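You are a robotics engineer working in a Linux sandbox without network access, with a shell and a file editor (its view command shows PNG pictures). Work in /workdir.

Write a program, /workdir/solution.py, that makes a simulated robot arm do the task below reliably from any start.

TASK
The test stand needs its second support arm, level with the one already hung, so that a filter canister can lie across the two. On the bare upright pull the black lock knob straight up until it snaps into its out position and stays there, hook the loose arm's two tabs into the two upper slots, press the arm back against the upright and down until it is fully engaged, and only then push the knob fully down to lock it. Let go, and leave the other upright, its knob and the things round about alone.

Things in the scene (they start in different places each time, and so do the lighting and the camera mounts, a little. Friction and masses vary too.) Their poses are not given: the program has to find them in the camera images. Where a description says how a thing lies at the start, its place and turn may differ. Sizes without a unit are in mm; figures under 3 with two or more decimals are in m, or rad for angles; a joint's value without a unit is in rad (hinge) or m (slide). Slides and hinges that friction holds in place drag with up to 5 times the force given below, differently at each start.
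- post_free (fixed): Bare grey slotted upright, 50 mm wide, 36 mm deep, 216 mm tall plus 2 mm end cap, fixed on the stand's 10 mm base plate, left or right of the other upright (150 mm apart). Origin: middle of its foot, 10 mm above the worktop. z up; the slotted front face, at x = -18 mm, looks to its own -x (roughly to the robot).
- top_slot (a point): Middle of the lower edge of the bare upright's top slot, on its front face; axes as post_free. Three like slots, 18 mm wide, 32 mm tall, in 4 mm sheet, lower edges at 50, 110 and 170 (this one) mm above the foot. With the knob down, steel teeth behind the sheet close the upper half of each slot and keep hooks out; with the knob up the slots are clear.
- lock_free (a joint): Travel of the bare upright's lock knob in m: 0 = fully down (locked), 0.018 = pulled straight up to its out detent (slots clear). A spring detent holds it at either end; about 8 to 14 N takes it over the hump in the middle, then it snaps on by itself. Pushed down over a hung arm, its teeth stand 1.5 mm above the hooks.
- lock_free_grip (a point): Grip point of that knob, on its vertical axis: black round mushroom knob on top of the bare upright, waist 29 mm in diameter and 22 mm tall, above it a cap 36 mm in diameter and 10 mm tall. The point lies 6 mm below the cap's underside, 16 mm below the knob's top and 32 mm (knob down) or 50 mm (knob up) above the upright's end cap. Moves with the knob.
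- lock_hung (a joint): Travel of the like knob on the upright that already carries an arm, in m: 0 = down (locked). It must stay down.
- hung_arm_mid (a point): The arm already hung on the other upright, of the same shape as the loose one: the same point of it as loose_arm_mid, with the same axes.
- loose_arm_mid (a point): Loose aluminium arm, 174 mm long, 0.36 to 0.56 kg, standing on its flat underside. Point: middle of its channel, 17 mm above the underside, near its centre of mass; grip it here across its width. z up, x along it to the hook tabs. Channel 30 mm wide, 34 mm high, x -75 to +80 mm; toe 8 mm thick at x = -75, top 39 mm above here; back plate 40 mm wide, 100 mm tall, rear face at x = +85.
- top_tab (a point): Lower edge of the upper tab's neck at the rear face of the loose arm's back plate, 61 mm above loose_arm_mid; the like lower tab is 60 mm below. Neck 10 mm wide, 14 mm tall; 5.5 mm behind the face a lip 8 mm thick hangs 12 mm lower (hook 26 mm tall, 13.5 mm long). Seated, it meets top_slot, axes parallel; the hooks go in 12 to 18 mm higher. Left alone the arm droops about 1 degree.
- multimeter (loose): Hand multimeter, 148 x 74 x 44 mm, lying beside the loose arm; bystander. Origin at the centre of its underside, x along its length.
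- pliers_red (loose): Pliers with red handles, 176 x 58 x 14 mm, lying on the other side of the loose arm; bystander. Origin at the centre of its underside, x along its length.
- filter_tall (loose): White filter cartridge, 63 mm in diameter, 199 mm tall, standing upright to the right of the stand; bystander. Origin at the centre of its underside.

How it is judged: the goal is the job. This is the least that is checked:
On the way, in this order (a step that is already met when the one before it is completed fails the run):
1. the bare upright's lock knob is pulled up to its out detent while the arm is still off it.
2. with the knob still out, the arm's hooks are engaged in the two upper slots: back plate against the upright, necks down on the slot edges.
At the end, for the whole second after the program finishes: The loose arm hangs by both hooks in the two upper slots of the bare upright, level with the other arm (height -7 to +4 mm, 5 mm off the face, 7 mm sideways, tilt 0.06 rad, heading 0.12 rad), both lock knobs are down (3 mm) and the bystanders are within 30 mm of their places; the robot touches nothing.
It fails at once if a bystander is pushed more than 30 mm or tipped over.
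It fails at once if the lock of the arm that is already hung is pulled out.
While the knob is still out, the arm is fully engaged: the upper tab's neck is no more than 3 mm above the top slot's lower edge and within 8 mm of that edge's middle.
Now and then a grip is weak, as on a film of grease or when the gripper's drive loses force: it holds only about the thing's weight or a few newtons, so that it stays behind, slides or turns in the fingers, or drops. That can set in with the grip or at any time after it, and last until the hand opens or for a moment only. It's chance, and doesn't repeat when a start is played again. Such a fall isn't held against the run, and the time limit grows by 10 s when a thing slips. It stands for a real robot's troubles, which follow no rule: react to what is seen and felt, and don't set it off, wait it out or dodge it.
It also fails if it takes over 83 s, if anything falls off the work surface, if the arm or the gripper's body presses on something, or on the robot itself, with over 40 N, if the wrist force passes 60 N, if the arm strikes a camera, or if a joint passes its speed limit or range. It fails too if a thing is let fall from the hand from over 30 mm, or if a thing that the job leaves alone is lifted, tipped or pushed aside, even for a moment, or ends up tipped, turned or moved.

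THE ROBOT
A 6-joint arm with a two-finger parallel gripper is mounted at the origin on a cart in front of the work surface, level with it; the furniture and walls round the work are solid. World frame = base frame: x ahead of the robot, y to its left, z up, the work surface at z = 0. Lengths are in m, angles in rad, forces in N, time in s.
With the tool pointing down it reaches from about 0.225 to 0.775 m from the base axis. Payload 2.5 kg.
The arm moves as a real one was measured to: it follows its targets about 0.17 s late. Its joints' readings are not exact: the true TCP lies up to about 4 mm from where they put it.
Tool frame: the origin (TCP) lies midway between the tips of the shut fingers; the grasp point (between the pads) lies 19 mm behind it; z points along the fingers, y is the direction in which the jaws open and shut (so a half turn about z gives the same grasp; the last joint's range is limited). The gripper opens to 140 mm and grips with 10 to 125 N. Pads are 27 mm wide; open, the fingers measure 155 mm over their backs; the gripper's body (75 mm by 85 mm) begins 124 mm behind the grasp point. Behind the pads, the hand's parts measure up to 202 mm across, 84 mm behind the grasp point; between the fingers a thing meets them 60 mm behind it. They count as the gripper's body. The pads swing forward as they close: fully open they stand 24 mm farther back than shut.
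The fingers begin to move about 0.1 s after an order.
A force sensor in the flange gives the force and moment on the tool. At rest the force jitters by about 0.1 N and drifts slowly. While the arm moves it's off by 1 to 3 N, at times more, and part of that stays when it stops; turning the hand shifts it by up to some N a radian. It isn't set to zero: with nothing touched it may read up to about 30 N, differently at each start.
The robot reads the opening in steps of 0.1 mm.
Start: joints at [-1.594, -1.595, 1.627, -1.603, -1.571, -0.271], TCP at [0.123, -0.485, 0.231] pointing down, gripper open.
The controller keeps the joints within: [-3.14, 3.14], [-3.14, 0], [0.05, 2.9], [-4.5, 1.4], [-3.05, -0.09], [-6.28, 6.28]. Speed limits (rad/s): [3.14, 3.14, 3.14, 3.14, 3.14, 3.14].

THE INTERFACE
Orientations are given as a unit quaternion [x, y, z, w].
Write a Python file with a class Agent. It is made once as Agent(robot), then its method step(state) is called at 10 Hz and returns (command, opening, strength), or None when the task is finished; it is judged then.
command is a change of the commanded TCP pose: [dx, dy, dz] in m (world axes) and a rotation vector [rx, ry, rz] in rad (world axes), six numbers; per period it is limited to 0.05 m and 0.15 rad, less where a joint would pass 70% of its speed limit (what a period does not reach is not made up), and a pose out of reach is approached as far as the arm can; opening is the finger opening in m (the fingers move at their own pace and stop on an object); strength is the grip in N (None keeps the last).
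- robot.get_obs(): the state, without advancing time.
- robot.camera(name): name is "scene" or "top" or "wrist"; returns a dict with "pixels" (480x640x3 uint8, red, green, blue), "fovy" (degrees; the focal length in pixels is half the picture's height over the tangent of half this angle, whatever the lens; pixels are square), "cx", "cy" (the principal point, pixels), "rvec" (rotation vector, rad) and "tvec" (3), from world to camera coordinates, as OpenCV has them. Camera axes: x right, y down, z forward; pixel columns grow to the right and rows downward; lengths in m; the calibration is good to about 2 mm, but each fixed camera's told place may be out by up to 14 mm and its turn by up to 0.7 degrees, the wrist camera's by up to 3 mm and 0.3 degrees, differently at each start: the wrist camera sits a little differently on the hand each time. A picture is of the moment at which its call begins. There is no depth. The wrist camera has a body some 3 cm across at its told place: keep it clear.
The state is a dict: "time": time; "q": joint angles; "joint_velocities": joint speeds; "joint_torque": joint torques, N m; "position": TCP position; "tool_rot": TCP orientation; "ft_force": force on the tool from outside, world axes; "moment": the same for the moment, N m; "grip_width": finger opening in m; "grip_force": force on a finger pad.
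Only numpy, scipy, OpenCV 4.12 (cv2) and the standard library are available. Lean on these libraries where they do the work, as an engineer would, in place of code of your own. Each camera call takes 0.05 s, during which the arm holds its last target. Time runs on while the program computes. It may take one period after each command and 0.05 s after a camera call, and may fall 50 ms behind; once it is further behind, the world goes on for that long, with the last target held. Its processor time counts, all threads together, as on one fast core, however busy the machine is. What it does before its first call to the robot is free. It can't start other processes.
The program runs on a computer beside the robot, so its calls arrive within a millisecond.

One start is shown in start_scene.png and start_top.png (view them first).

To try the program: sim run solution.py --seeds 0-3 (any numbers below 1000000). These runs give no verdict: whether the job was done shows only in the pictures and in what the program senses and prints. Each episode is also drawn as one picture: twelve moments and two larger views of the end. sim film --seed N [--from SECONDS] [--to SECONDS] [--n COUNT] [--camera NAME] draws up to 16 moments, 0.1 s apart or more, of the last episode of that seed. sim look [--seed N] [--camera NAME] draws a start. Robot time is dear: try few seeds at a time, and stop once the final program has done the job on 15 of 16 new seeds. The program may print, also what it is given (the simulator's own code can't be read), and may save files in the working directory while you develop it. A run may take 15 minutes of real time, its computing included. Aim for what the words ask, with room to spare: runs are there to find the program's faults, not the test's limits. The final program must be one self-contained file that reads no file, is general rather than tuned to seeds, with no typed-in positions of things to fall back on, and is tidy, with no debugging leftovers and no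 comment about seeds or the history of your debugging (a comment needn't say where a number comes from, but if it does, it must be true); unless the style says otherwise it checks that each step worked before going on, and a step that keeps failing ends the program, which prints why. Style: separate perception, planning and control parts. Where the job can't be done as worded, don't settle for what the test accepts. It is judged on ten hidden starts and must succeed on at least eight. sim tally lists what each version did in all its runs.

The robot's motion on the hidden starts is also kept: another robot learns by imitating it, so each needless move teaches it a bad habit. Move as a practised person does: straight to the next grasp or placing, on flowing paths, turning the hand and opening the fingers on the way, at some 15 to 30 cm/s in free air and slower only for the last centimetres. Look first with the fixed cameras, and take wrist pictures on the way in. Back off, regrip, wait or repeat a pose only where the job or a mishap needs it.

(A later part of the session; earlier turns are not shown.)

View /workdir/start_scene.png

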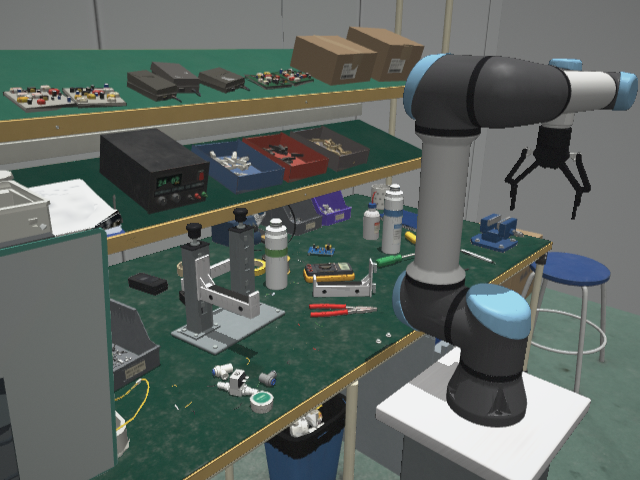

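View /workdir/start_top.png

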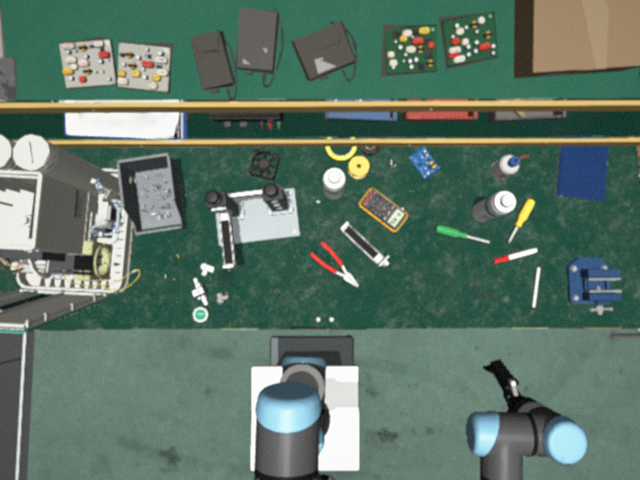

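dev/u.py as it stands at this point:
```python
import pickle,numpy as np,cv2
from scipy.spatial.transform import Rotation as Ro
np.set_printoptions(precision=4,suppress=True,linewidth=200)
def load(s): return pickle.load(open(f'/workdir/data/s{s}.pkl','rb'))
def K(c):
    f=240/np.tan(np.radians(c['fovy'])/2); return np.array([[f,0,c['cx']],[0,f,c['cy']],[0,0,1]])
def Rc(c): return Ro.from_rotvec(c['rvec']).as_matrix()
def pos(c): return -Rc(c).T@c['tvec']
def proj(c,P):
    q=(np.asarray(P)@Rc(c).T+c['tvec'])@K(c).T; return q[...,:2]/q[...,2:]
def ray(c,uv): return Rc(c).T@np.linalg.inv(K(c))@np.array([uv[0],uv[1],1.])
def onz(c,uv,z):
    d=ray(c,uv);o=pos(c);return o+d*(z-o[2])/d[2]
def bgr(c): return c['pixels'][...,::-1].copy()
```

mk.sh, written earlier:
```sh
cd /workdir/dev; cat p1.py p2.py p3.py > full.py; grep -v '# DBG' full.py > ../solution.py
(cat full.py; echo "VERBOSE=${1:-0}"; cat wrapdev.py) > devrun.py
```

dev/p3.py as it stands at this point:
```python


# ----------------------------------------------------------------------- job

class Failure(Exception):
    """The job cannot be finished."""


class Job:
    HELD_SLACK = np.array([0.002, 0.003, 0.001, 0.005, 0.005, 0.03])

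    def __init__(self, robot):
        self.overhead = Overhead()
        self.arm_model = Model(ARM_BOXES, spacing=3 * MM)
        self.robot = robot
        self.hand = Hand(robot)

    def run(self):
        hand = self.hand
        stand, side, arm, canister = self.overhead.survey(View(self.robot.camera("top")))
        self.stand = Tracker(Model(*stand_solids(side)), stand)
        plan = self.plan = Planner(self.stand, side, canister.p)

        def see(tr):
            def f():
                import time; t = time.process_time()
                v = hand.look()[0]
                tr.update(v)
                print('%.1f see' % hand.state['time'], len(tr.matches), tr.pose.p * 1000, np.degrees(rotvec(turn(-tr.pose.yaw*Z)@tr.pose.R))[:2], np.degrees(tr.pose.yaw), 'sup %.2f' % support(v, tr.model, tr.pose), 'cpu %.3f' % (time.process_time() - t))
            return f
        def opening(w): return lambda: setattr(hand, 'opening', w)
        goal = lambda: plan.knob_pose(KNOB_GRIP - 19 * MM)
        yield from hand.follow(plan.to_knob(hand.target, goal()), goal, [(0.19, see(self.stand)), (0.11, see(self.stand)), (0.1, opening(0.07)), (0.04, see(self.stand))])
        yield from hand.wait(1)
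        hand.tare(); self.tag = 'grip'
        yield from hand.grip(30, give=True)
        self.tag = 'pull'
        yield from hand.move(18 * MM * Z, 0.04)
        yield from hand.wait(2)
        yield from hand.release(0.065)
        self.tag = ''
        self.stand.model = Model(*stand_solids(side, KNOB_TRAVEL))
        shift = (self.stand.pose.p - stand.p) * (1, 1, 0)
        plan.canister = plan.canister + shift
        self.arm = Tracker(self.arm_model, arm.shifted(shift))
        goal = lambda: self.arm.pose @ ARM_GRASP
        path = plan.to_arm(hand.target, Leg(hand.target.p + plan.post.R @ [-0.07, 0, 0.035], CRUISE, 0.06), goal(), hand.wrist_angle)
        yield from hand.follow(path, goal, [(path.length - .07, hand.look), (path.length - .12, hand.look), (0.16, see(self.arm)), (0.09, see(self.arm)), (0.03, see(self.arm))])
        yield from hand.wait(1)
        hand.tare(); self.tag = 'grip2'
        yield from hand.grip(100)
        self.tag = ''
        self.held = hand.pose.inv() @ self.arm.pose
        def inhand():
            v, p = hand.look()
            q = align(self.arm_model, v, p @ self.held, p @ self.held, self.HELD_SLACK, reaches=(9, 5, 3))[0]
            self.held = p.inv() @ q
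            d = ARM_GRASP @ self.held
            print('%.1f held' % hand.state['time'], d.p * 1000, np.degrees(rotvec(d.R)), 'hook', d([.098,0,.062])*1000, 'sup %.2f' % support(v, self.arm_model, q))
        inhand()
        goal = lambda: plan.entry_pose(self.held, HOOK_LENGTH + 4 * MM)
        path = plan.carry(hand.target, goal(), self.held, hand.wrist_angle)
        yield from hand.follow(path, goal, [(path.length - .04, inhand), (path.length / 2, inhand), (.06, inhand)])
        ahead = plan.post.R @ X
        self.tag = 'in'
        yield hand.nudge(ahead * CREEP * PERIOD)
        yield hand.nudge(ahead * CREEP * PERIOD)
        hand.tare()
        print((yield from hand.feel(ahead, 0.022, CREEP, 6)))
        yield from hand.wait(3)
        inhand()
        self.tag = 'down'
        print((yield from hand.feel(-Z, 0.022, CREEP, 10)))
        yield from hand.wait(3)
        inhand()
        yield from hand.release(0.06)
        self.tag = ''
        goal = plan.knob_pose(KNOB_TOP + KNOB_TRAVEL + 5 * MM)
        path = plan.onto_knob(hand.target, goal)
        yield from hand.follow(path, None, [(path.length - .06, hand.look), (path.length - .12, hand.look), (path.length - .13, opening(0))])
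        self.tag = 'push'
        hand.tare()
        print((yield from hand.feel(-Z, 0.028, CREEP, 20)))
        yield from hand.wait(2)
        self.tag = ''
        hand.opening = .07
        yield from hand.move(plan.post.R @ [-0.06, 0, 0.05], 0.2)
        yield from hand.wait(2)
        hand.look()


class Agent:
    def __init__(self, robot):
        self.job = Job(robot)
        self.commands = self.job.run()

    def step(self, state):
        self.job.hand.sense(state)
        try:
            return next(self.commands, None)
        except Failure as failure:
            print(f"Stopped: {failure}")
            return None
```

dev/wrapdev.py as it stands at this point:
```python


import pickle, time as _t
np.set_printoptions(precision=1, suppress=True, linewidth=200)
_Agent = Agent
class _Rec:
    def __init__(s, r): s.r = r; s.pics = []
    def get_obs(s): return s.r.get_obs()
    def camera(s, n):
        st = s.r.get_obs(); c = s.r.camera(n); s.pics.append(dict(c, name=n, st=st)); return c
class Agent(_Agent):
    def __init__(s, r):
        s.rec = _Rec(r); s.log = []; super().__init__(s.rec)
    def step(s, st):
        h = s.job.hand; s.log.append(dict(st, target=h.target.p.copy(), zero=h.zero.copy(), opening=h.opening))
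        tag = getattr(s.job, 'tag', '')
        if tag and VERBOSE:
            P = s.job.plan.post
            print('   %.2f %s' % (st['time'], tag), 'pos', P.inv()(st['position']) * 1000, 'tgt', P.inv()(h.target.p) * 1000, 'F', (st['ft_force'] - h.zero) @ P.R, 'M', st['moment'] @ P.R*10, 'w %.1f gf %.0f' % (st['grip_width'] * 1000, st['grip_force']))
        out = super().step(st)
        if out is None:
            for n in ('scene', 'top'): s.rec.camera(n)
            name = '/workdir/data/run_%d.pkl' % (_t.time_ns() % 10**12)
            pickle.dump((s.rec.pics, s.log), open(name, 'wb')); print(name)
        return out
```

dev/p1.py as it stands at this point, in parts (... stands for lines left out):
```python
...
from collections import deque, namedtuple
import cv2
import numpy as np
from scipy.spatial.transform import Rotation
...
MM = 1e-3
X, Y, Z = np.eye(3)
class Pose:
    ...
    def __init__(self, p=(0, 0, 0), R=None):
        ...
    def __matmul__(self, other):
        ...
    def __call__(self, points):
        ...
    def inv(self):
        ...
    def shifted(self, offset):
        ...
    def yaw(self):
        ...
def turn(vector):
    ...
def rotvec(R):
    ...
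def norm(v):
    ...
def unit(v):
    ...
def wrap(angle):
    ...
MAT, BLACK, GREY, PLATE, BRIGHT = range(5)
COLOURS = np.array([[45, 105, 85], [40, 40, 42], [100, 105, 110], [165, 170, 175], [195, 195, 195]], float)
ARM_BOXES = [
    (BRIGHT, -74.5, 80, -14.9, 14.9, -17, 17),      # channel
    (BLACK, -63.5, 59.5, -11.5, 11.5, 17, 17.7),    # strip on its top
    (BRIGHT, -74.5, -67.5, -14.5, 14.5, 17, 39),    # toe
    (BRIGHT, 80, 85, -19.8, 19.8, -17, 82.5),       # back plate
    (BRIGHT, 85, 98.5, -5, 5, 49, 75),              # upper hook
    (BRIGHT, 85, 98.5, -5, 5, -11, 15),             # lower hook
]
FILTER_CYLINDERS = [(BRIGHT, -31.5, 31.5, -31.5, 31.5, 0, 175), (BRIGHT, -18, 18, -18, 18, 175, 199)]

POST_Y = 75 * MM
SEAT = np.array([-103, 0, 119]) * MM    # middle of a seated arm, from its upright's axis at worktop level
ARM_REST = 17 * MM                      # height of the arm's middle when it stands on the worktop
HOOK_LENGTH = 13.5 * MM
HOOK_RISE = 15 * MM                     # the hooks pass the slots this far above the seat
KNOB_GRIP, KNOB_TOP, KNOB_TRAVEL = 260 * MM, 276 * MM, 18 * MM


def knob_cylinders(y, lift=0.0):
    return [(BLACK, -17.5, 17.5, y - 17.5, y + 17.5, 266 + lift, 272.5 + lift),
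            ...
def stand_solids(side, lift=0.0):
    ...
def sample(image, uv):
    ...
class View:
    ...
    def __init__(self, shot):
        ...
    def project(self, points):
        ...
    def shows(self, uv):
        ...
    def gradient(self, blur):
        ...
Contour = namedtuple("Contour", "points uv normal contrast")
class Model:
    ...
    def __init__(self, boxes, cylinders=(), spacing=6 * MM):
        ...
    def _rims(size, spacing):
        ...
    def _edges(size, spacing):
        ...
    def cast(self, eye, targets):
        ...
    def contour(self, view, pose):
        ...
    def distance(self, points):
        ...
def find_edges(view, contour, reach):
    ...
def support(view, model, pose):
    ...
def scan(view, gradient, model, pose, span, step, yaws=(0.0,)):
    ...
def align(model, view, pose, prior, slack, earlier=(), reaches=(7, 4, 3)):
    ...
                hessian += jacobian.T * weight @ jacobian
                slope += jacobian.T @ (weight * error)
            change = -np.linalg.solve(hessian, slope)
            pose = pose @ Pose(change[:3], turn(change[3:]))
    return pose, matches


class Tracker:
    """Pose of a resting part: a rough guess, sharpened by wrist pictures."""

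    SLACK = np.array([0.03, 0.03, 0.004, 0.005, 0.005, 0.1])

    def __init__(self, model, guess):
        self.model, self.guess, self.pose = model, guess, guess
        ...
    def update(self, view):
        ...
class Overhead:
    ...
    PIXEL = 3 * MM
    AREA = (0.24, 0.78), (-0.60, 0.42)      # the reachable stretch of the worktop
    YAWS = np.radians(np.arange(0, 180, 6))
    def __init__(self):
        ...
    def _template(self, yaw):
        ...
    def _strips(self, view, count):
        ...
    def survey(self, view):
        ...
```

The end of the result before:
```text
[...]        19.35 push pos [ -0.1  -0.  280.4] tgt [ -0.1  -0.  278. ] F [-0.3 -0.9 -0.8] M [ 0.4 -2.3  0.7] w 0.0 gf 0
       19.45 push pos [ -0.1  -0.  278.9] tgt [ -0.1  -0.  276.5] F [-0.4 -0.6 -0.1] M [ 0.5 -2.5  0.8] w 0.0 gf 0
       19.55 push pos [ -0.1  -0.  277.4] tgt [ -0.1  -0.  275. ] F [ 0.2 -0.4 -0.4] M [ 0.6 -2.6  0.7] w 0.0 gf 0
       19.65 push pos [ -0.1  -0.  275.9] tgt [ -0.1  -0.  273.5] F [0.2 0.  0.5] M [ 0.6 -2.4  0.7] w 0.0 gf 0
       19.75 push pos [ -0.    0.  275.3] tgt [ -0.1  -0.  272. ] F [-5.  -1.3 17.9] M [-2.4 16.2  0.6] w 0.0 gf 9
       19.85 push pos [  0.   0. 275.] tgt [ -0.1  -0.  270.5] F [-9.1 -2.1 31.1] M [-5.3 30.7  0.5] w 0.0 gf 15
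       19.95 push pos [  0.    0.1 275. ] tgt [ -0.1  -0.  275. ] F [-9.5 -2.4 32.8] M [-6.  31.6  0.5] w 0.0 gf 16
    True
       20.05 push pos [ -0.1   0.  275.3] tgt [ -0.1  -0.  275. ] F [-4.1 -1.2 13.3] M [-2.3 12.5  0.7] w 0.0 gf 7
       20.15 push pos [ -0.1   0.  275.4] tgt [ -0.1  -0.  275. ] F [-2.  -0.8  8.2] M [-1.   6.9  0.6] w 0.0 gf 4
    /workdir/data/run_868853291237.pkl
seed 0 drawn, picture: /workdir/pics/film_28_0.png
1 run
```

```bash
cd /workdir/dev; cat > show.py <<'E'
from u import *
import sys
p,l=pickle.load(open(sys.argv[1],'rb'))
t=[]
for c in p:
    im=bgr(c);cv2.putText(im,'%d t=%.1f'%(len(t),c['st']['time']),(5,25),0,.8,(0,255,255),2);t.append(im)
if len(sys.argv)>2: t=[t[int(i)] for i in sys.argv[2].split(',')]
n=5 if len(t)>12 else 4 if len(t)>6 else 3
while len(t)%n: t.append(t[0]*0)
im=np.vstack([np.hstack(t[k:k+n]) for k in range(0,len(t),n)])
f=min(1,1920/im.shape[1]);cv2.imwrite('../a.png',cv2.resize(im,None,fx=f,fy=f,interpolation=cv2.INTER_AREA))
E
python show.py ../data/run_868853291237.pkl
```

View /workdir/a.png

View /workdir/pics/film_28_0.png

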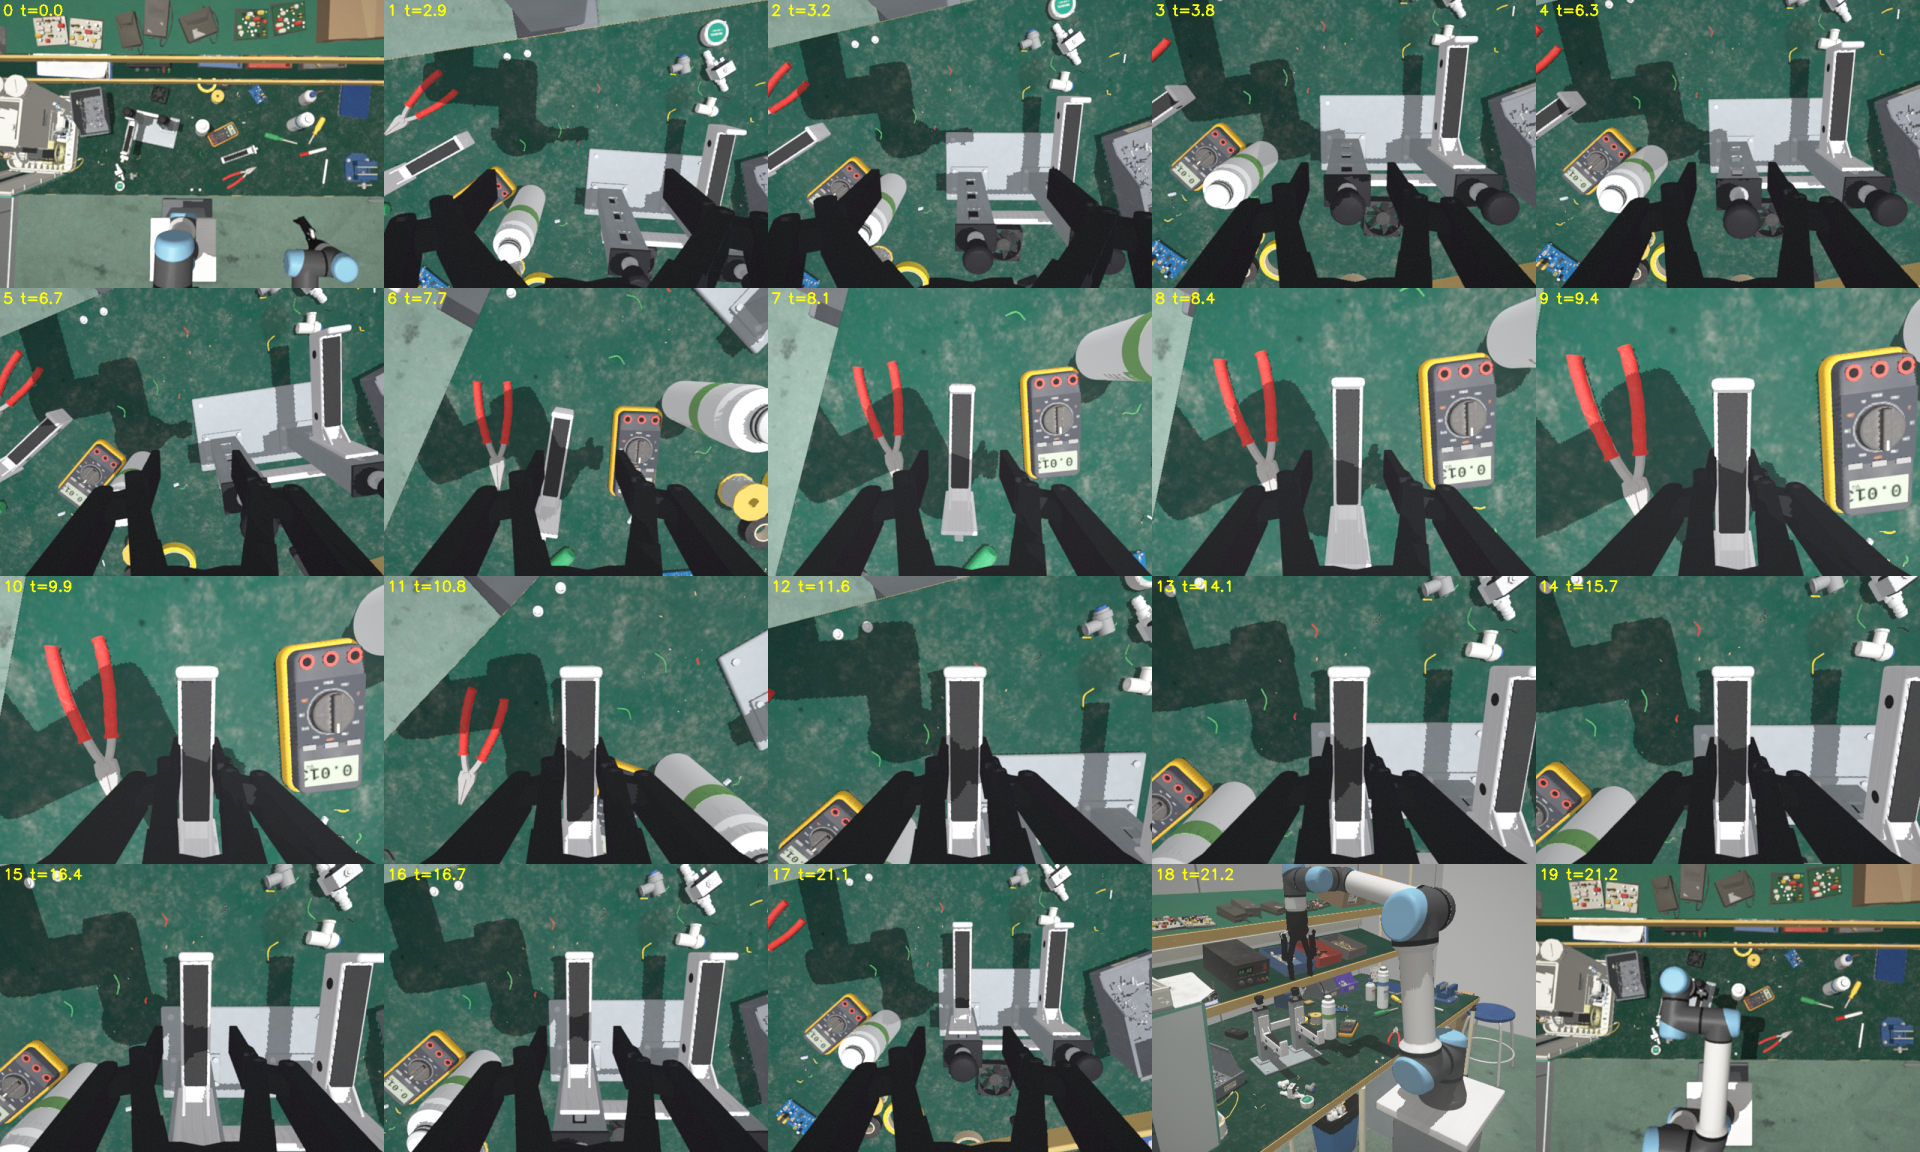

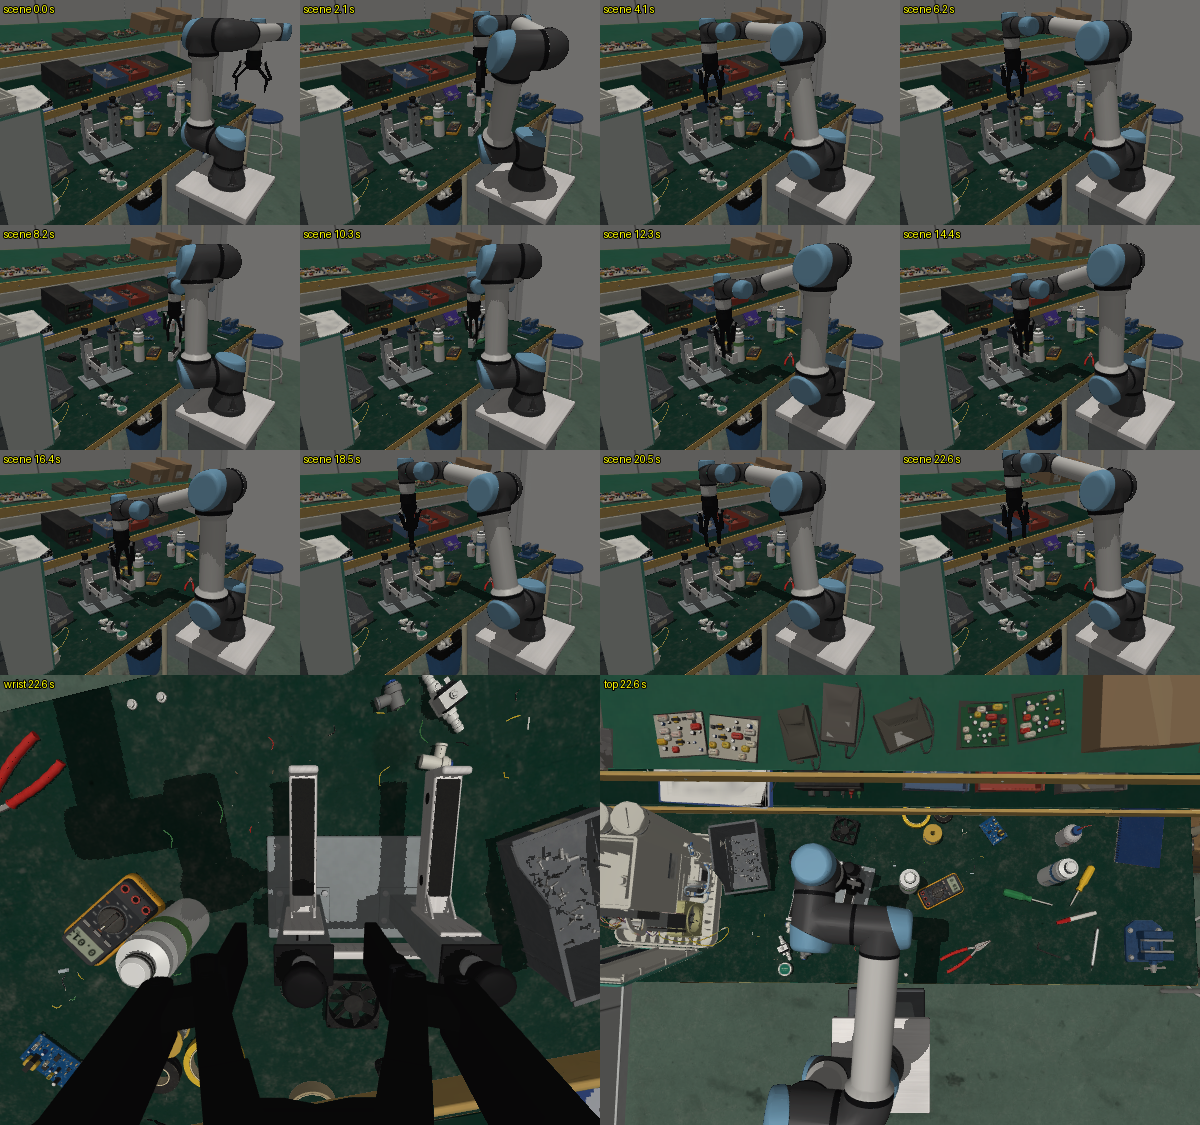

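```bash
cd /workdir/dev; cat > t_knob.py <<'E'
from u import pickle,np,cv2
from full import *
p,l=pickle.load(open('../data/run_868853291237.pkl','rb'))
S=Pose([.6183,.1569,.0012],turn(np.radians(-12.173)*Z)@turn([0,np.radians(-.3),0]))@Pose([0,-.075,0])
T=[]
for i in (2,3,4,17):
    v=View(p[i]);r=[]
    for lift in (0,6,12,18):
        m=Model([(BLACK,-20,20,-27,27,226,228)],knob_cylinders(0,lift),3*MM)
        c=m.contour(v,S);k=c.points[:,2]>.229;c=Contour(*(a[k] for a in c));o=find_edges(v,c,3);r.append((int(np.sum(abs(o)<1.3)),len(o)))
        if lift in(0,18):
            u0=(v.project(S([0,0,.26]))-60).astype(int)
            im=cv2.resize(np.clip(v.pixels[u0[1]:u0[1]+120,u0[0]:u0[0]+120,::-1]*1.8,0,255).astype('uint8'),None,fx=4,fy=4)
            for q in c.uv: cv2.circle(im,tuple(int(round(a)) for a in (q-u0+.5)*4-.5),1,(0,0,255),-1)
            T.append(im)
    print(i,r)
cv2.imwrite('../a.png',np.vstack([np.hstack(T[0::2]),np.hstack(T[1::2])]))
E
python t_knob.py
```

View /workdir/a.png

```text
2 [(48, 67), (21, 76), (7, 82), (5, 79)]
3 [(36, 47), (12, 57), (10, 67), (7, 74)]
4 [(7, 53), (11, 61), (18, 70), (53, 76)]
17 [(31, 48), (19, 57), (12, 68), (14, 75)]
Traceback (most recent call last):
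  File "/workdir/dev/t_knob.py", line 17, in <module>
    cv2.imwrite('../a.png',np.vstack([np.hstack(T[0::2]),np.hstack(T[1::2])]))
                                      ~~~~~~~~~^^^^^^^^^
ValueError: all the input array dimensions except for the concatenation axis must match exactly, but along dimension 0, the array at index 0 has size 468 and the array at index 1 has size 480
```

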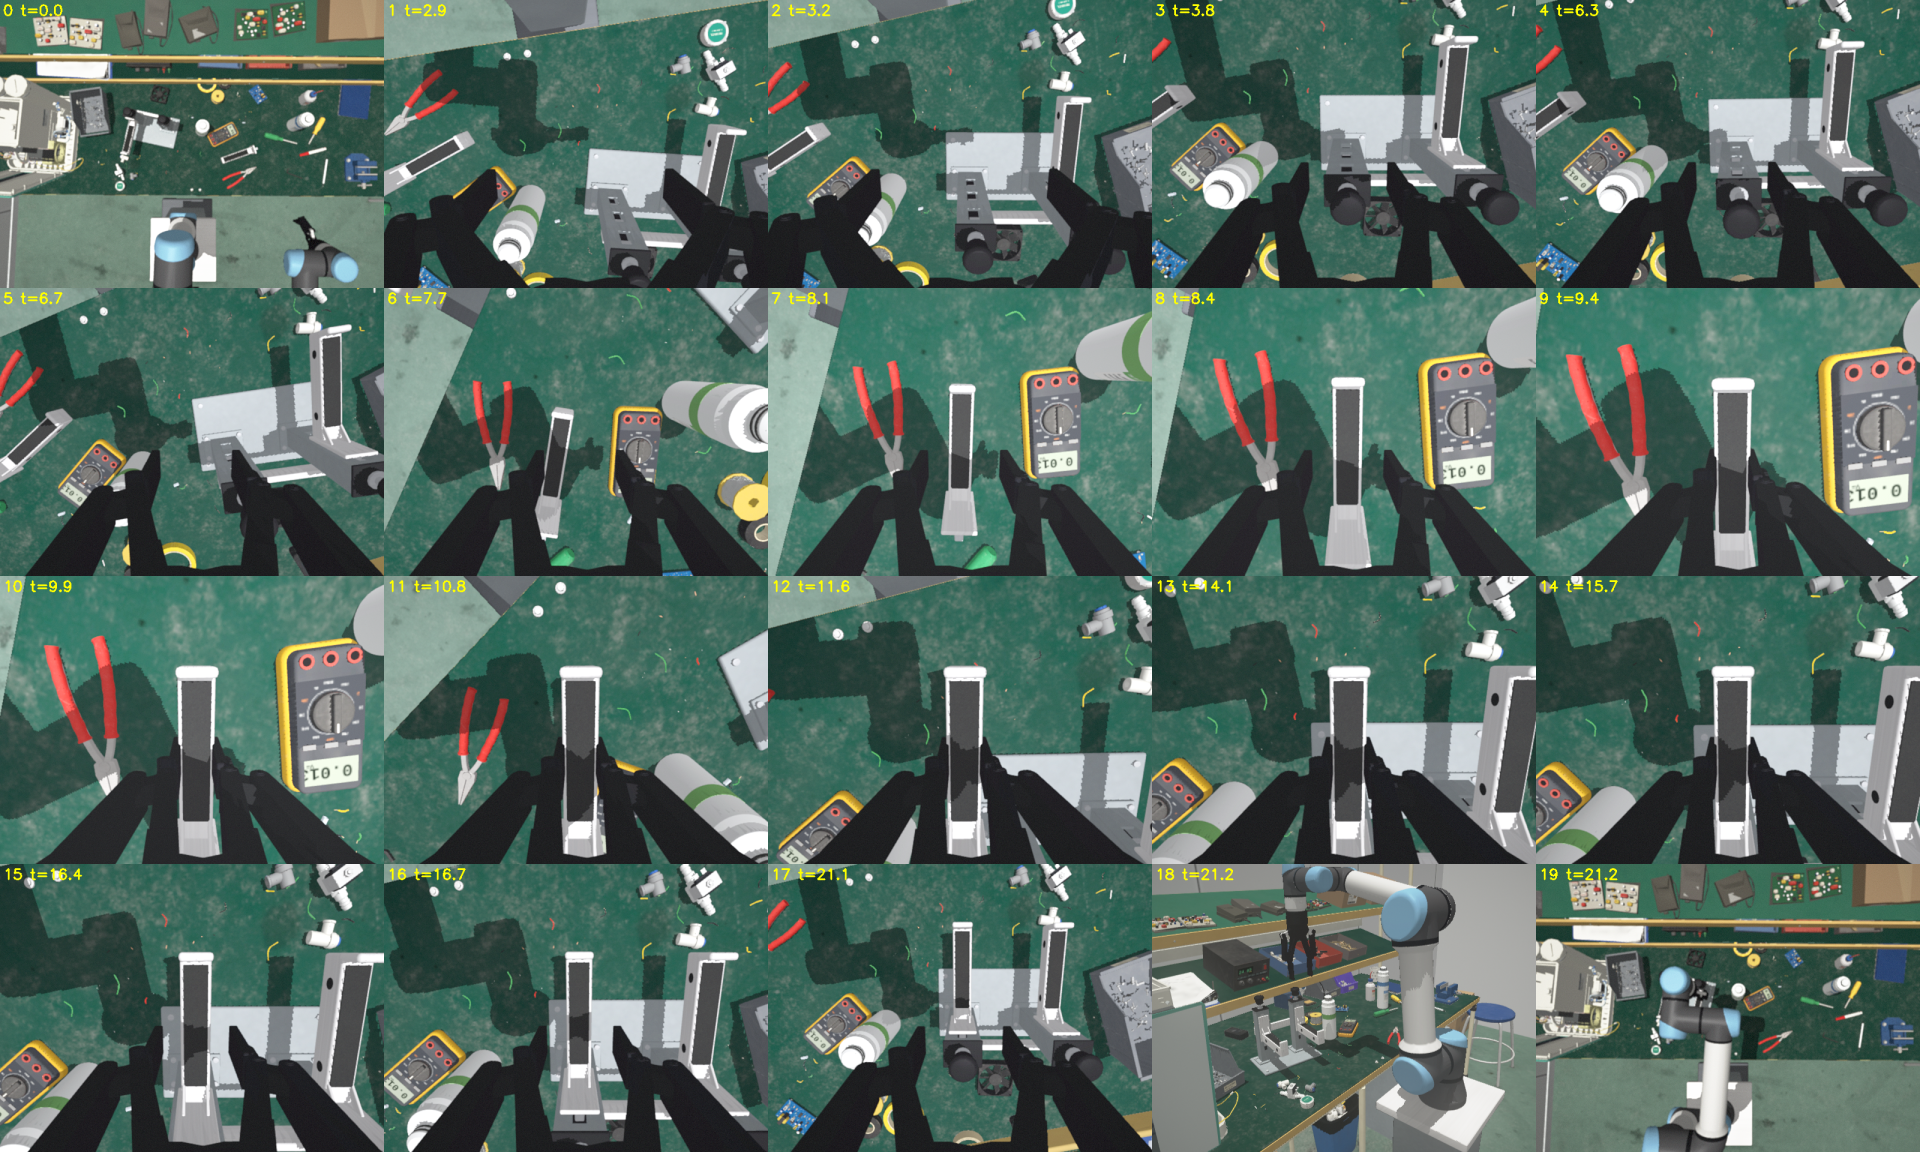

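```bash
cd /workdir/dev; python - <<'E'
s=open('p2.py').read()
a=s.index('    def feel(')
s=s[:a]+'''    def feel(self, direction, expected, beyond, limit, drift=None):
        """Advance, slowing towards the `expected` distance, until the opposing force reaches `limit`.

        Gives up `beyond` that distance. `drift()` is added to every step. Returns whether it touched.
        """
        start = self.pose.p
        touched = False
        while not touched and (self.pose.p - start) @ direction < expected + beyond:
            left = expected - (self.target.p - start) @ direction
            speed = np.clip(4 * left, CREEP, 2 * CREEP)
            yield self.nudge(direction * speed * PERIOD + (drift() if drift else 0))
            touched = -self.force @ direction >= limit
        yield self.nudge(direction * ((self.pose.p - self.target.p) @ direction))
        return touched
'''
open('p2.py','w').write(s)
E
cat > p3.py <<'E'


# ----------------------------------------------------------------------- job

class Failure(Exception):
    """The job cannot be finished."""


class Mishap(Exception):
    """A step with the loose arm went wrong; it has to be gripped afresh."""


class Job:
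    ATTEMPTS = 4
    OPEN = 62 * MM
    KNOB_STRENGTH, ARM_STRENGTH = 40.0, 110.0

    def __init__(self, robot):
        self.overhead = Overhead()
        self.robot = robot
        self.hand = Hand(robot)
        self.stand = self.arm = self.plan = self.held = None

    def run(self):
        rough_stand, side, rough_arm, canister = self.overhead.survey(View(self.robot.camera("top")))
        self.stand = Tracker(Model(*stand_solids(side)), rough_stand)
        self.plan = Planner(self.stand, side, canister.p)
        yield from self.unlock()
        camera_error = (self.stand.pose.p - rough_stand.p) * (1, 1, 0)
        self.plan.canister = canister.p + camera_error
        self.arm = Tracker(ARM_MODEL, rough_arm.shifted(camera_error))
        try:
            yield from self.fetch(Leg(self.hand.target.p + self.plan.post.R @ (-0.07, 0, 0.035), CRUISE, 0.06))
            yield from self.carry()
            yield from self.hook_in()
        except Mishap as m:
            print('MISHAP', m); self.tag = 'mishap'
            for _ in range(5):
                self.hand.look()
                yield from self.hand.wait(1)
            return
        yield from self.lock()

    def track(self, tracker):
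        def f():
            v = self.hand.look()[0]
            tracker.update(v)
            print('%.1f see' % self.hand.state['time'], len(tracker.matches), tracker.pose.p * 1000, np.degrees(rotvec(turn(-tracker.pose.yaw*Z)@tracker.pose.R))[:2], '%.2f' % np.degrees(tracker.pose.yaw), 'sup %.2f' % support(v, tracker.model, tracker.pose))  # DBG
        return f

    def set_opening(self, opening):
        return lambda: setattr(self.hand, "opening", opening)

    def unlock(self):
        """Pull the bare upright's knob to its out detent."""
        hand, plan = self.hand, self.plan
        look = self.track(self.stand)

        def goal():
            return plan.knob_pose(KNOB_GRIP - 19 * MM)

        events = [(0.19, look), (0.11, look), (0.10, self.set_opening(0.07)), (0.04, look)]
        yield from hand.follow(plan.to_knob(hand.target, goal()), goal, events)
        if not self.stand.matches:
            raise Failure("the wrist camera does not find the stand")
        for _ in range(self.ATTEMPTS):
            hand.tare()
            self.tag = 'knob'  # DBG
            yield from hand.grip(self.KNOB_STRENGTH, give=True)
            yield from hand.move(KNOB_TRAVEL * Z, 0.04)
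            yield from hand.wait(1)
            yield from hand.release(self.OPEN)
            self.tag = ''  # DBG
            if knob_is_out(hand.look()[0], plan.post):
                return
            print("The knob stayed down; pulling again.")
            yield from hand.move(goal().p - hand.target.p)
        raise Failure("the lock knob does not come out")

    def fetch(self, exit_leg):
        """Go to the loose arm and grip it across its middle."""
        hand = self.hand
        look = self.track(self.arm)

        def goal():
            return self.arm.pose @ ARM_GRASP

        path = self.plan.to_arm(hand.target, exit_leg, goal(), hand.wrist_angle)
        yield from hand.follow(path, goal, [(0.16, look), (0.09, look), (0.035, look)])
        hand.tare()
        self.tag = 'grip'  # DBG
        yield from hand.grip(self.ARM_STRENGTH)
        self.tag = ''  # DBG
        self.held = hand.pose.inv() @ self.arm.pose
        self.check_width()
        self.check_grip(9)

    def check_width(self):
        if not 20 * MM < self.hand.width < 34 * MM:
            raise Mishap("the arm is not in the fingers")

    def check_grip(self, reach=7):
        v, p = self.hand.look()
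        q = align(ARM_MODEL, v, p @ self.held, p @ self.held, np.array([0.002, 0.003, 0.001, 0.005, 0.005, 0.03]), reaches=(reach, 5, 3))[0]
        self.held = p.inv() @ q
        d = ARM_GRASP @ self.held
        print('%.1f held' % self.hand.state['time'], d.p * 1000, np.degrees(rotvec(d.R)), 'hook', d([.098,0,.062])*1000, 'sup %.2f' % support(v, ARM_MODEL, q), 'w %.1f gf %.0f' % (self.hand.width*1000, self.hand.state['grip_force']))
        if support(v, ARM_MODEL, q) < .5: raise Mishap('slid')

    def carry(self):
        hand, plan = self.hand, self.plan

        def goal():
            return plan.entry_pose(self.held, HOOK_LENGTH + 4 * MM)

        path = plan.carry(hand.target, goal(), self.held, hand.wrist_angle)
        events = [(left, self.check_grip) for left in (path.length - 0.04, path.length / 2, 0.05)]
        yield from hand.follow(path, goal, events, self.check_width)

    def tab_offset(self):
        """Where the upper tab is from its seat, in the upright's axes."""
        return (self.plan.post.inv() @ self.hand.pose @ self.held)(TOP_TAB) - SEAT - TOP_TAB

    def hook_in(self):
        hand = self.hand
        ahead = self.plan.post.R @ X
        hand.tare()
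        self.tag = 'in'  # DBG
        t = yield from hand.feel(ahead, -self.tab_offset()[0], 3 * MM, 6)
        print('  in', t, self.tab_offset() / MM, hand.force @ self.plan.post.R)  # DBG
        self.tag = 'down'  # DBG
        t = yield from hand.feel(-Z, self.tab_offset()[2], 3 * MM, 8, lambda: ahead * np.clip(4 + hand.force @ ahead, -4, 4) * 0.05 * MM)
        print('  down', t, self.tab_offset() / MM, hand.force @ self.plan.post.R)  # DBG
        self.check_grip()
        yield from hand.release(self.OPEN)
        self.tag = ''  # DBG
        self.check_grip()
        print('  free', self.tab_offset() / MM)  # DBG

    def lock(self):
        """Push the knob home with the shut fingertips and come away."""
        hand, plan = self.hand, self.plan
        path = plan.onto_knob(hand.target, plan.knob_pose(KNOB_TOP + KNOB_TRAVEL + 4 * MM))
        yield from hand.follow(path, events=[(path.length - 0.12, self.set_opening(0.0))])
        hand.tare()
        self.tag = 'push'  # DBG
        yield from hand.feel(-Z, hand.pose.p[2] - plan.knob_pose(KNOB_TOP).p[2], -6 * MM, 40)
        t = yield from hand.feel(-Z, hand.pose.p[2] - plan.knob_pose(KNOB_TOP).p[2], 3 * MM, 8)
        print('  knob', t, plan.post.inv()(hand.pose.p) / MM)  # DBG
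        self.tag = ''  # DBG
        hand.opening = self.OPEN
        yield from hand.move(plan.post.R @ (-0.03, 0, 0.04), 0.2)
        knob_is_out(hand.look()[0], plan.post)


class Agent:
    def __init__(self, robot):
        self.job = Job(robot)
        self.commands = self.job.run()

    def step(self, state):
        self.job.hand.sense(state)
        try:
            return next(self.commands, None)
        except Failure as failure:
            print(f"Stopped: {failure}")
            return None
E
python - <<'E'
s=open('p1.py').read()
s=s.replace('''class Tracker:''','''ARM_MODEL = Model(ARM_BOXES, spacing=3 * MM)
KNOB_MODELS = [Model([(BLACK, -20, 20, -27, 27, 226, 228)], knob_cylinders(0, lift), 3 * MM)
               for lift in (0, KNOB_TRAVEL / MM)]


def knob_is_out(view, post):
    down, out = (support(view, model, post) for model in KNOB_MODELS)
    print('  knob support down %.2f out %.2f' % (down, out))  # DBG
    return out > down


class Tracker:''')
s=s.replace('''HOOK_LENGTH =''','''TOP_TAB = np.array([85, 0, 61]) * MM
HOOK_LENGTH =''')
open('p1.py','w').write(s)
E
sh mk.sh 0; cd ..; sim run dev/devrun.py --seeds 1-6
```

```text
seed 1: ran (19.53 s, 0.18 s of it while the program computed)
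  peaks (forces smoothed over 0.04 s; joint_speed as a share of its limit): {'wrist_N': 23.44, 'joint_speed': 0.5}
  printed:
    2.8 see 1 [618.6 197.6   1.2] [ 0.  -0.2] 8.83 sup 0.84
    3.3 see 2 [618.2 197.7   1.3] [ 0.2 -0.6] 8.50 sup 0.94
    3.7 see 3 [617.6 197.6   1.3] [ 0.3 -0.4] 8.52 sup 0.91
      knob support down 0.59 out 0.82
      route clearance 37 len 0.53 dur 2.7
    7.7 see 1 [ 473.7 -181.4   16.6] [-0.1 -0.1] 21.66 sup 0.90
    8.1 see 2 [ 473.8 -181.4   17.4] [ 0.1 -0.2] 21.69 sup 1.00
    8.4 see 3 [ 473.7 -181.5   18. ] [ 0.1 -0.2] 21.69 sup 0.99
    9.3 held [-0.1 -2.4 -1.1] [ 0.1 -0.2  0.3] hook [97.8 -2.1 61.1] sup 0.95 w 25.5 gf 109
      route clearance 39 len 0.40 dur 2.2
    9.7 held [-0.1 -2.5 -1.2] [ 0.1 -0.3  0.3] hook [97.6 -2.1 61.3] sup 0.95 w 25.4 gf 108
    10.5 held [ 0.1 -2.4 -1.5] [ 0.1 -0.4  0.3] hook [97.7 -2.  61.2] sup 0.94 w 25.4 gf 108
    11.1 held [ 0.1 -2.4 -1.4] [ 0.1 -0.4  0.3] hook [97.6 -1.9 61.3] sup 0.95 w 25.4 gf 108
      in True [ 0.6  0.1 13. ] [-22.1  -0.2   4.8]
      down True [-0.4 -0.  -1.1] [-15.1   0.9  17.6]
    13.8 held [-0.4 -2.5 -0.7] [ 0.1 -0.6  0.3] hook [97.  -2.1 62.3] sup 0.97 w 25.4 gf 110
    14.0 held [-1.7 -2.6 -1. ] [ 0.1 -0.7  0.2] hook [95.6 -2.3 62.1] sup 0.85 w 47.9 gf 0
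      free [-1.6 -0.4  0.6]
      knob True [ -0.1  -0.1 275.5]
      knob support down 0.90 out 0.53
    /workdir/data/run_104271146991.pkl
seed 2: ran (21.92 s, 0.17 s of it while the program computed)
  peaks (forces smoothed over 0.04 s; joint_speed as a share of its limit): {'wrist_N': 20.04, 'joint_speed': 0.55}
  printed:
    3.2 see 1 [574.2 149.3  -1.3] [ 0.4 -0.3] -12.24 sup 0.89
    3.7 see 2 [573.2 148.9  -0.3] [ 0.4 -0.4] -12.30 sup 0.94
    4.1 see 3 [572.8 148.8  -0.6] [ 0.4 -0.2] -12.28 sup 0.91
      knob support down 0.61 out 0.88
      route clearance 31 len 0.80 dur 3.9
    8.8 see 1 [ 453.9 -274.1   15.6] [ 0.1 -0. ] -30.55 sup 1.00
    9.3 see 2 [ 453.6 -274.1   16.1] [ 0.1 -0.1] -30.54 sup 1.00
    9.6 see 3 [ 453.3 -274.4   16.5] [ 0.1 -0.1] -30.51 sup 0.99
    10.5 held [ 0.2  0.1 -0.5] [ 0.1 -0.  -0.1] hook [98.1 -0.1 61.5] sup 0.88 w 25.7 gf 109
      route clearance 18 len 0.74 dur 3.5
    10.9 held [ 0.1  0.1 -0.4] [ 0.1 -0.1 -0.1] hook [98.  -0.2 61.8] sup 0.89 w 25.6 gf 108
    12.3 held [ 0.3  0.1 -0.5] [ 0.1 -0.3 -0.1] hook [98.  -0.1 62. ] sup 0.90 w 25.6 gf 108
    13.6 held [ 0.5  0.3 -0.8] [ 0.1 -0.4  0.2] hook [98.1  0.6 61.9] sup 0.96 w 25.6 gf 108
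      in True [ 0.7  0.1 13.2] [-19.1  -1.    3.4]
      down True [-0.1 -0.1 -1.1] [-11.8  -3.6  16.1]
    16.3 held [0.  0.2 0.1] [ 0.1 -0.5  0.2] hook [97.5  0.4 62.9] sup 0.92 w 25.6 gf 109
    16.5 held [-1.2 -0.4 -0.3] [ 0.1 -0.6  0.4] hook [96.2  0.1 62.7] sup 0.77 w 48.0 gf 0
      free [-1.4 -0.6  0.5]
      knob True [  0.   -0.1 276.6]
      knob support down 0.85 out 0.44
    /workdir/data/run_114570254137.pkl
seed 3: ran (21.15 s, 0.2 s of it while the program computed)
  peaks (forces smoothed over 0.04 s; joint_speed as a share of its limit): {'wrist_N': 22.09, 'joint_speed': 0.55}
  printed:
    2.5 see 1 [576.6  92.5   1.5] [ 0.1 -0.4] 2.20 sup 0.84
    2.8 see 2 [575.8  92.1   1.7] [ 0.1 -0.5] 1.95 sup 0.86
    3.4 see 3 [574.8  92.2   1.7] [ 0.1 -0.4] 1.98 sup 0.87
      knob support down 0.63 out 0.88
      route clearance 32 len 0.48 dur 3.8
    7.7 see 1 [ 427.8 -221.8   18.1] [ 0. -0.] -147.77 sup 0.99
    8.3 see 2 [ 428.  -221.8   18. ] [-0.1  0. ] -147.80 sup 1.00
    8.7 see 3 [ 428.1 -221.9   18.3] [-0.1 -0. ] -147.79 sup 0.98
    9.5 held [ 0.1 -0.5 -0.8] [-0.1 -0.1  0.1] hook [98.  -0.1 61.3] sup 0.89 w 25.5 gf 108
      route clearance 35 len 0.35 dur 3.8
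    9.9 held [ 0.1 -0.5 -0.9] [-0.1 -0.1  0.2] hook [98.  -0.1 61.2] sup 0.88 w 25.4 gf 108
    11.5 held [ 0.5 -0.9 -1.3] [-0.1 -0.2 -0.2] hook [98.3 -1.1 61. ] sup 0.87 w 25.4 gf 108
    12.8 held [-0.1 -0.5 -0.7] [-0.1 -0.2  0.2] hook [97.7 -0.2 61.6] sup 0.85 w 25.4 gf 108
      in True [ 0.1  0.1 13.7] [-13.3  -0.6   2.1]
      down True [-0.6  0.  -1. ] [-17.4   0.5  21.1]
    15.4 held [-0.6 -0.4  0.4] [-0.1 -0.2  0.4] hook [97.2  0.4 62.7] sup 0.93 w 25.4 gf 110
    15.7 held [-1.7 -0.6 -0.1] [-0.1 -0.3  0.2] hook [95.9 -0.2 62.5] sup 0.91 w 47.7 gf 0
      free [-1.6 -0.   0.8]
      knob True [ -0.1  -0.1 274.8]
      knob support down 0.98 out 0.54
    /workdir/data/run_104319643356.pkl
seed 4: ran (21.85 s, 0.2 s of it while the program computed)
  peaks (forces smoothed over 0.04 s; joint_speed as a share of its limit): {'wrist_N': 20.48, 'joint_speed': 0.51}
  printed:
    3.4 see 1 [638.  184.6  -2.8] [ 0.2 -0.5] -5.67 sup 0.83
    3.8 see 2 [637.  184.4  -1.9] [ 0.1 -0.5] -5.78 sup 0.87
    4.2 see 3 [636.6 184.4  -1.8] [ 0.1 -0.3] -5.78 sup 0.91
      knob support down 0.63 out 0.89
      route clearance 25 len 0.74 dur 3.7
    8.8 see 1 [ 556.9 -193.5   14.4] [ 0.2 -0.1] -136.50 sup 0.95
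    9.2 see 2 [ 557.1 -193.4   15. ] [-0.  -0.1] -136.45 sup 1.00
    9.6 see 3 [ 557.1 -193.6   15.3] [ 0.  -0.2] -136.45 sup 0.97
    10.4 held [ 0.4 -0.4 -1.2] [-0.1 -0.3  0.3] hook [98.1  0.3 61.3] sup 0.94 w 25.9 gf 109
      route clearance 19 len 0.80 dur 3.8
    10.8 held [ 0.3 -0.5 -1.3] [-0.1 -0.4  0.2] hook [97.9  0.1 61.5] sup 0.92 w 25.9 gf 108
    12.2 held [ 0.5 -0.4 -1.7] [-0.1 -0.5  0.3] hook [98.   0.1 61.2] sup 0.93 w 25.9 gf 108
    13.8 held [ 0.2 -0.4 -1.5] [-0.1 -0.6  0.3] hook [97.5  0.2 61.5] sup 0.95 w 25.9 gf 108
      in True [ 0.2 -0.  13.6] [-11.1  -1.6   0.6]
      down True [-0.3  0.  -0.6] [-9.4 -2.7 15.4]
    16.3 held [-0.  -0.6 -0.8] [-0.1 -0.7  0.1] hook [97.2 -0.2 62.4] sup 0.98 w 25.9 gf 109
    16.6 held [-0.9 -0.9 -1.1] [-0.1 -0.8  0.4] hook [96.2 -0.  62.2] sup 0.82 w 48.2 gf 0
      free [-1.3 -0.3  0.6]
      knob True [ -0.    0.  278.5]
      knob support down 0.96 out 0.54
    /workdir/data/run_108202547613.pkl
seed 5: ran (20.42 s, 0.17 s of it while the program computed)
  peaks (forces smoothed over 0.04 s; joint_speed as a share of its limit): {'wrist_N': 25.21, 'joint_speed': 0.51}
  printed:
    3.1 see 1 [635.2 111.2  -1.5] [ 0.2 -0.5] -5.57 sup 0.78
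    3.6 see 2 [634.3 111.3  -0.8] [ 0.2 -0.5] -5.64 sup 0.85
    4.0 see 3 [633.8 111.6  -1. ] [ 0.2 -0.3] -5.60 sup 0.90
      knob support down 0.59 out 0.88
      route clearance 33 len 0.60 dur 3.0
    7.8 see 1 [ 448.3 -184.5   15.7] [-0.  0.] -80.52 sup 0.96
    8.2 see 2 [ 449.1 -185.7   14.1] [ 0.1 -0.1] -80.48 sup 0.92
    8.5 see 3 [ 449.1 -185.2   15.4] [ 0.2 -0.1] -80.53 sup 0.91
    9.5 held [ 0.2  0.2 -0.6] [-0.1 -0.1 -0.1] hook [98.1  0.1 61.6] sup 0.85 w 25.9 gf 109
      route clearance 30 len 0.60 dur 3.0
    9.9 held [ 0.3  0.2 -0.6] [-0.1 -0.2 -0.1] hook [98.   0.1 61.7] sup 0.85 w 25.9 gf 108
    11.0 held [ 0.4  0.3 -0.8] [-0.1 -0.4  0. ] hook [98.   0.4 62. ] sup 0.89 w 25.9 gf 108
    12.0 held [ 0.4  0.4 -0.9] [-0.1 -0.5  0.2] hook [97.8  0.8 62. ] sup 0.90 w 25.9 gf 108
      in True [ 0.9  0.1 13.4] [-19.8  -2.4   3.1]
      down True [-0.1  0.  -1.7] [-16.5  -3.   22.5]
    14.8 held [-0.1  0.2 -0.1] [-0.1 -0.7 -0. ] hook [97.2  0.3 63.1] sup 0.98 w 25.9 gf 110
    15.0 held [-1.  -0.1 -0. ] [-0.1 -0.9  0.2] hook [96.1  0.3 63.5] sup 0.82 w 48.2 gf 0
      free [-1.2 -0.5  0.4]
      knob True [ -0.   -0.  277.4]
      knob support down 0.86 out 0.54
    /workdir/data/run_138774815010.pkl
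seed 6: ran (22.93 s, 0.18 s of it while the program computed)
  peaks (forces smoothed over 0.04 s; joint_speed as a share of its limit): {'wrist_N': 21.36, 'joint_speed': 0.5}
  printed:
    3.2 see 1 [637.8 158.2   1.5] [ 0.2 -0.5] -3.05 sup 0.89
    3.7 see 2 [636.8 157.9   2.8] [ 0.1 -0.6] -3.17 sup 0.92
    4.1 see 3 [636.3 158.    2.6] [ 0.1 -0.4] -3.16 sup 0.92
      knob support down 0.64 out 0.88
      route clearance 24 len 0.60 dur 4.2
    8.9 see 1 [ 506.  -152.3   16.8] [ 0.3 -0.1] 172.97 sup 0.99
    9.5 see 2 [ 506.  -152.5   18.9] [-0.1 -0.2] 173.09 sup 0.97
    9.7 see 3 [ 506.1 -152.7   19.4] [-0.2 -0.3] 173.05 sup 0.97
    10.7 held [-0.2  0.3 -0.6] [-0.1 -0.3  0. ] hook [97.5  0.4 61.8] sup 0.90 w 25.3 gf 109
      route clearance 29 len 0.60 dur 4.2
    11.1 held [-0.2  0.3 -0.8] [-0.1 -0.4  0. ] hook [97.5  0.5 61.8] sup 0.89 w 25.3 gf 108
    12.9 held [ 0.1  0.5 -1.2] [-0.1 -0.4  0.2] hook [97.6  1.  61.5] sup 0.93 w 25.3 gf 108
    14.4 held [-0.3  0.5 -1. ] [-0.1 -0.4  0.2] hook [97.3  0.9 61.8] sup 0.88 w 25.3 gf 108
      in True [ 0.6  0.2 13.2] [-21.   -2.1   3.9]
      down True [-0.4  0.  -0.7] [-12.2  -2.6  17.2]
    17.1 held [-0.5  0.3 -0.2] [-0.1 -0.6  0.1] hook [96.8  0.5 62.8] sup 0.98 w 25.3 gf 110
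    17.3 held [-1.6  0.2 -0.6] [-0.1 -0.7  0.2] hook [95.6  0.7 62.6] sup 0.85 w 47.6 gf 0
      free [-1.4 -0.2  0.8]
      knob True [ -0.1   0.  274. ]
      knob support down 0.95 out 0.52
    /workdir/data/run_141786107054.pkl
seed 1 drawn, picture: /workdir/pics/film_34_1.png
seed 2 drawn, picture: /workdir/pics/film_34_2.png
seed 3 drawn, picture: /workdir/pics/film_34_3.png
seed 4 drawn, picture: /workdir/pics/film_34_4.png
seed 5 drawn, picture: /workdir/pics/film_34_5.png
seed 6 drawn, picture: /workdir/pics/film_34_6.png
6 run
```

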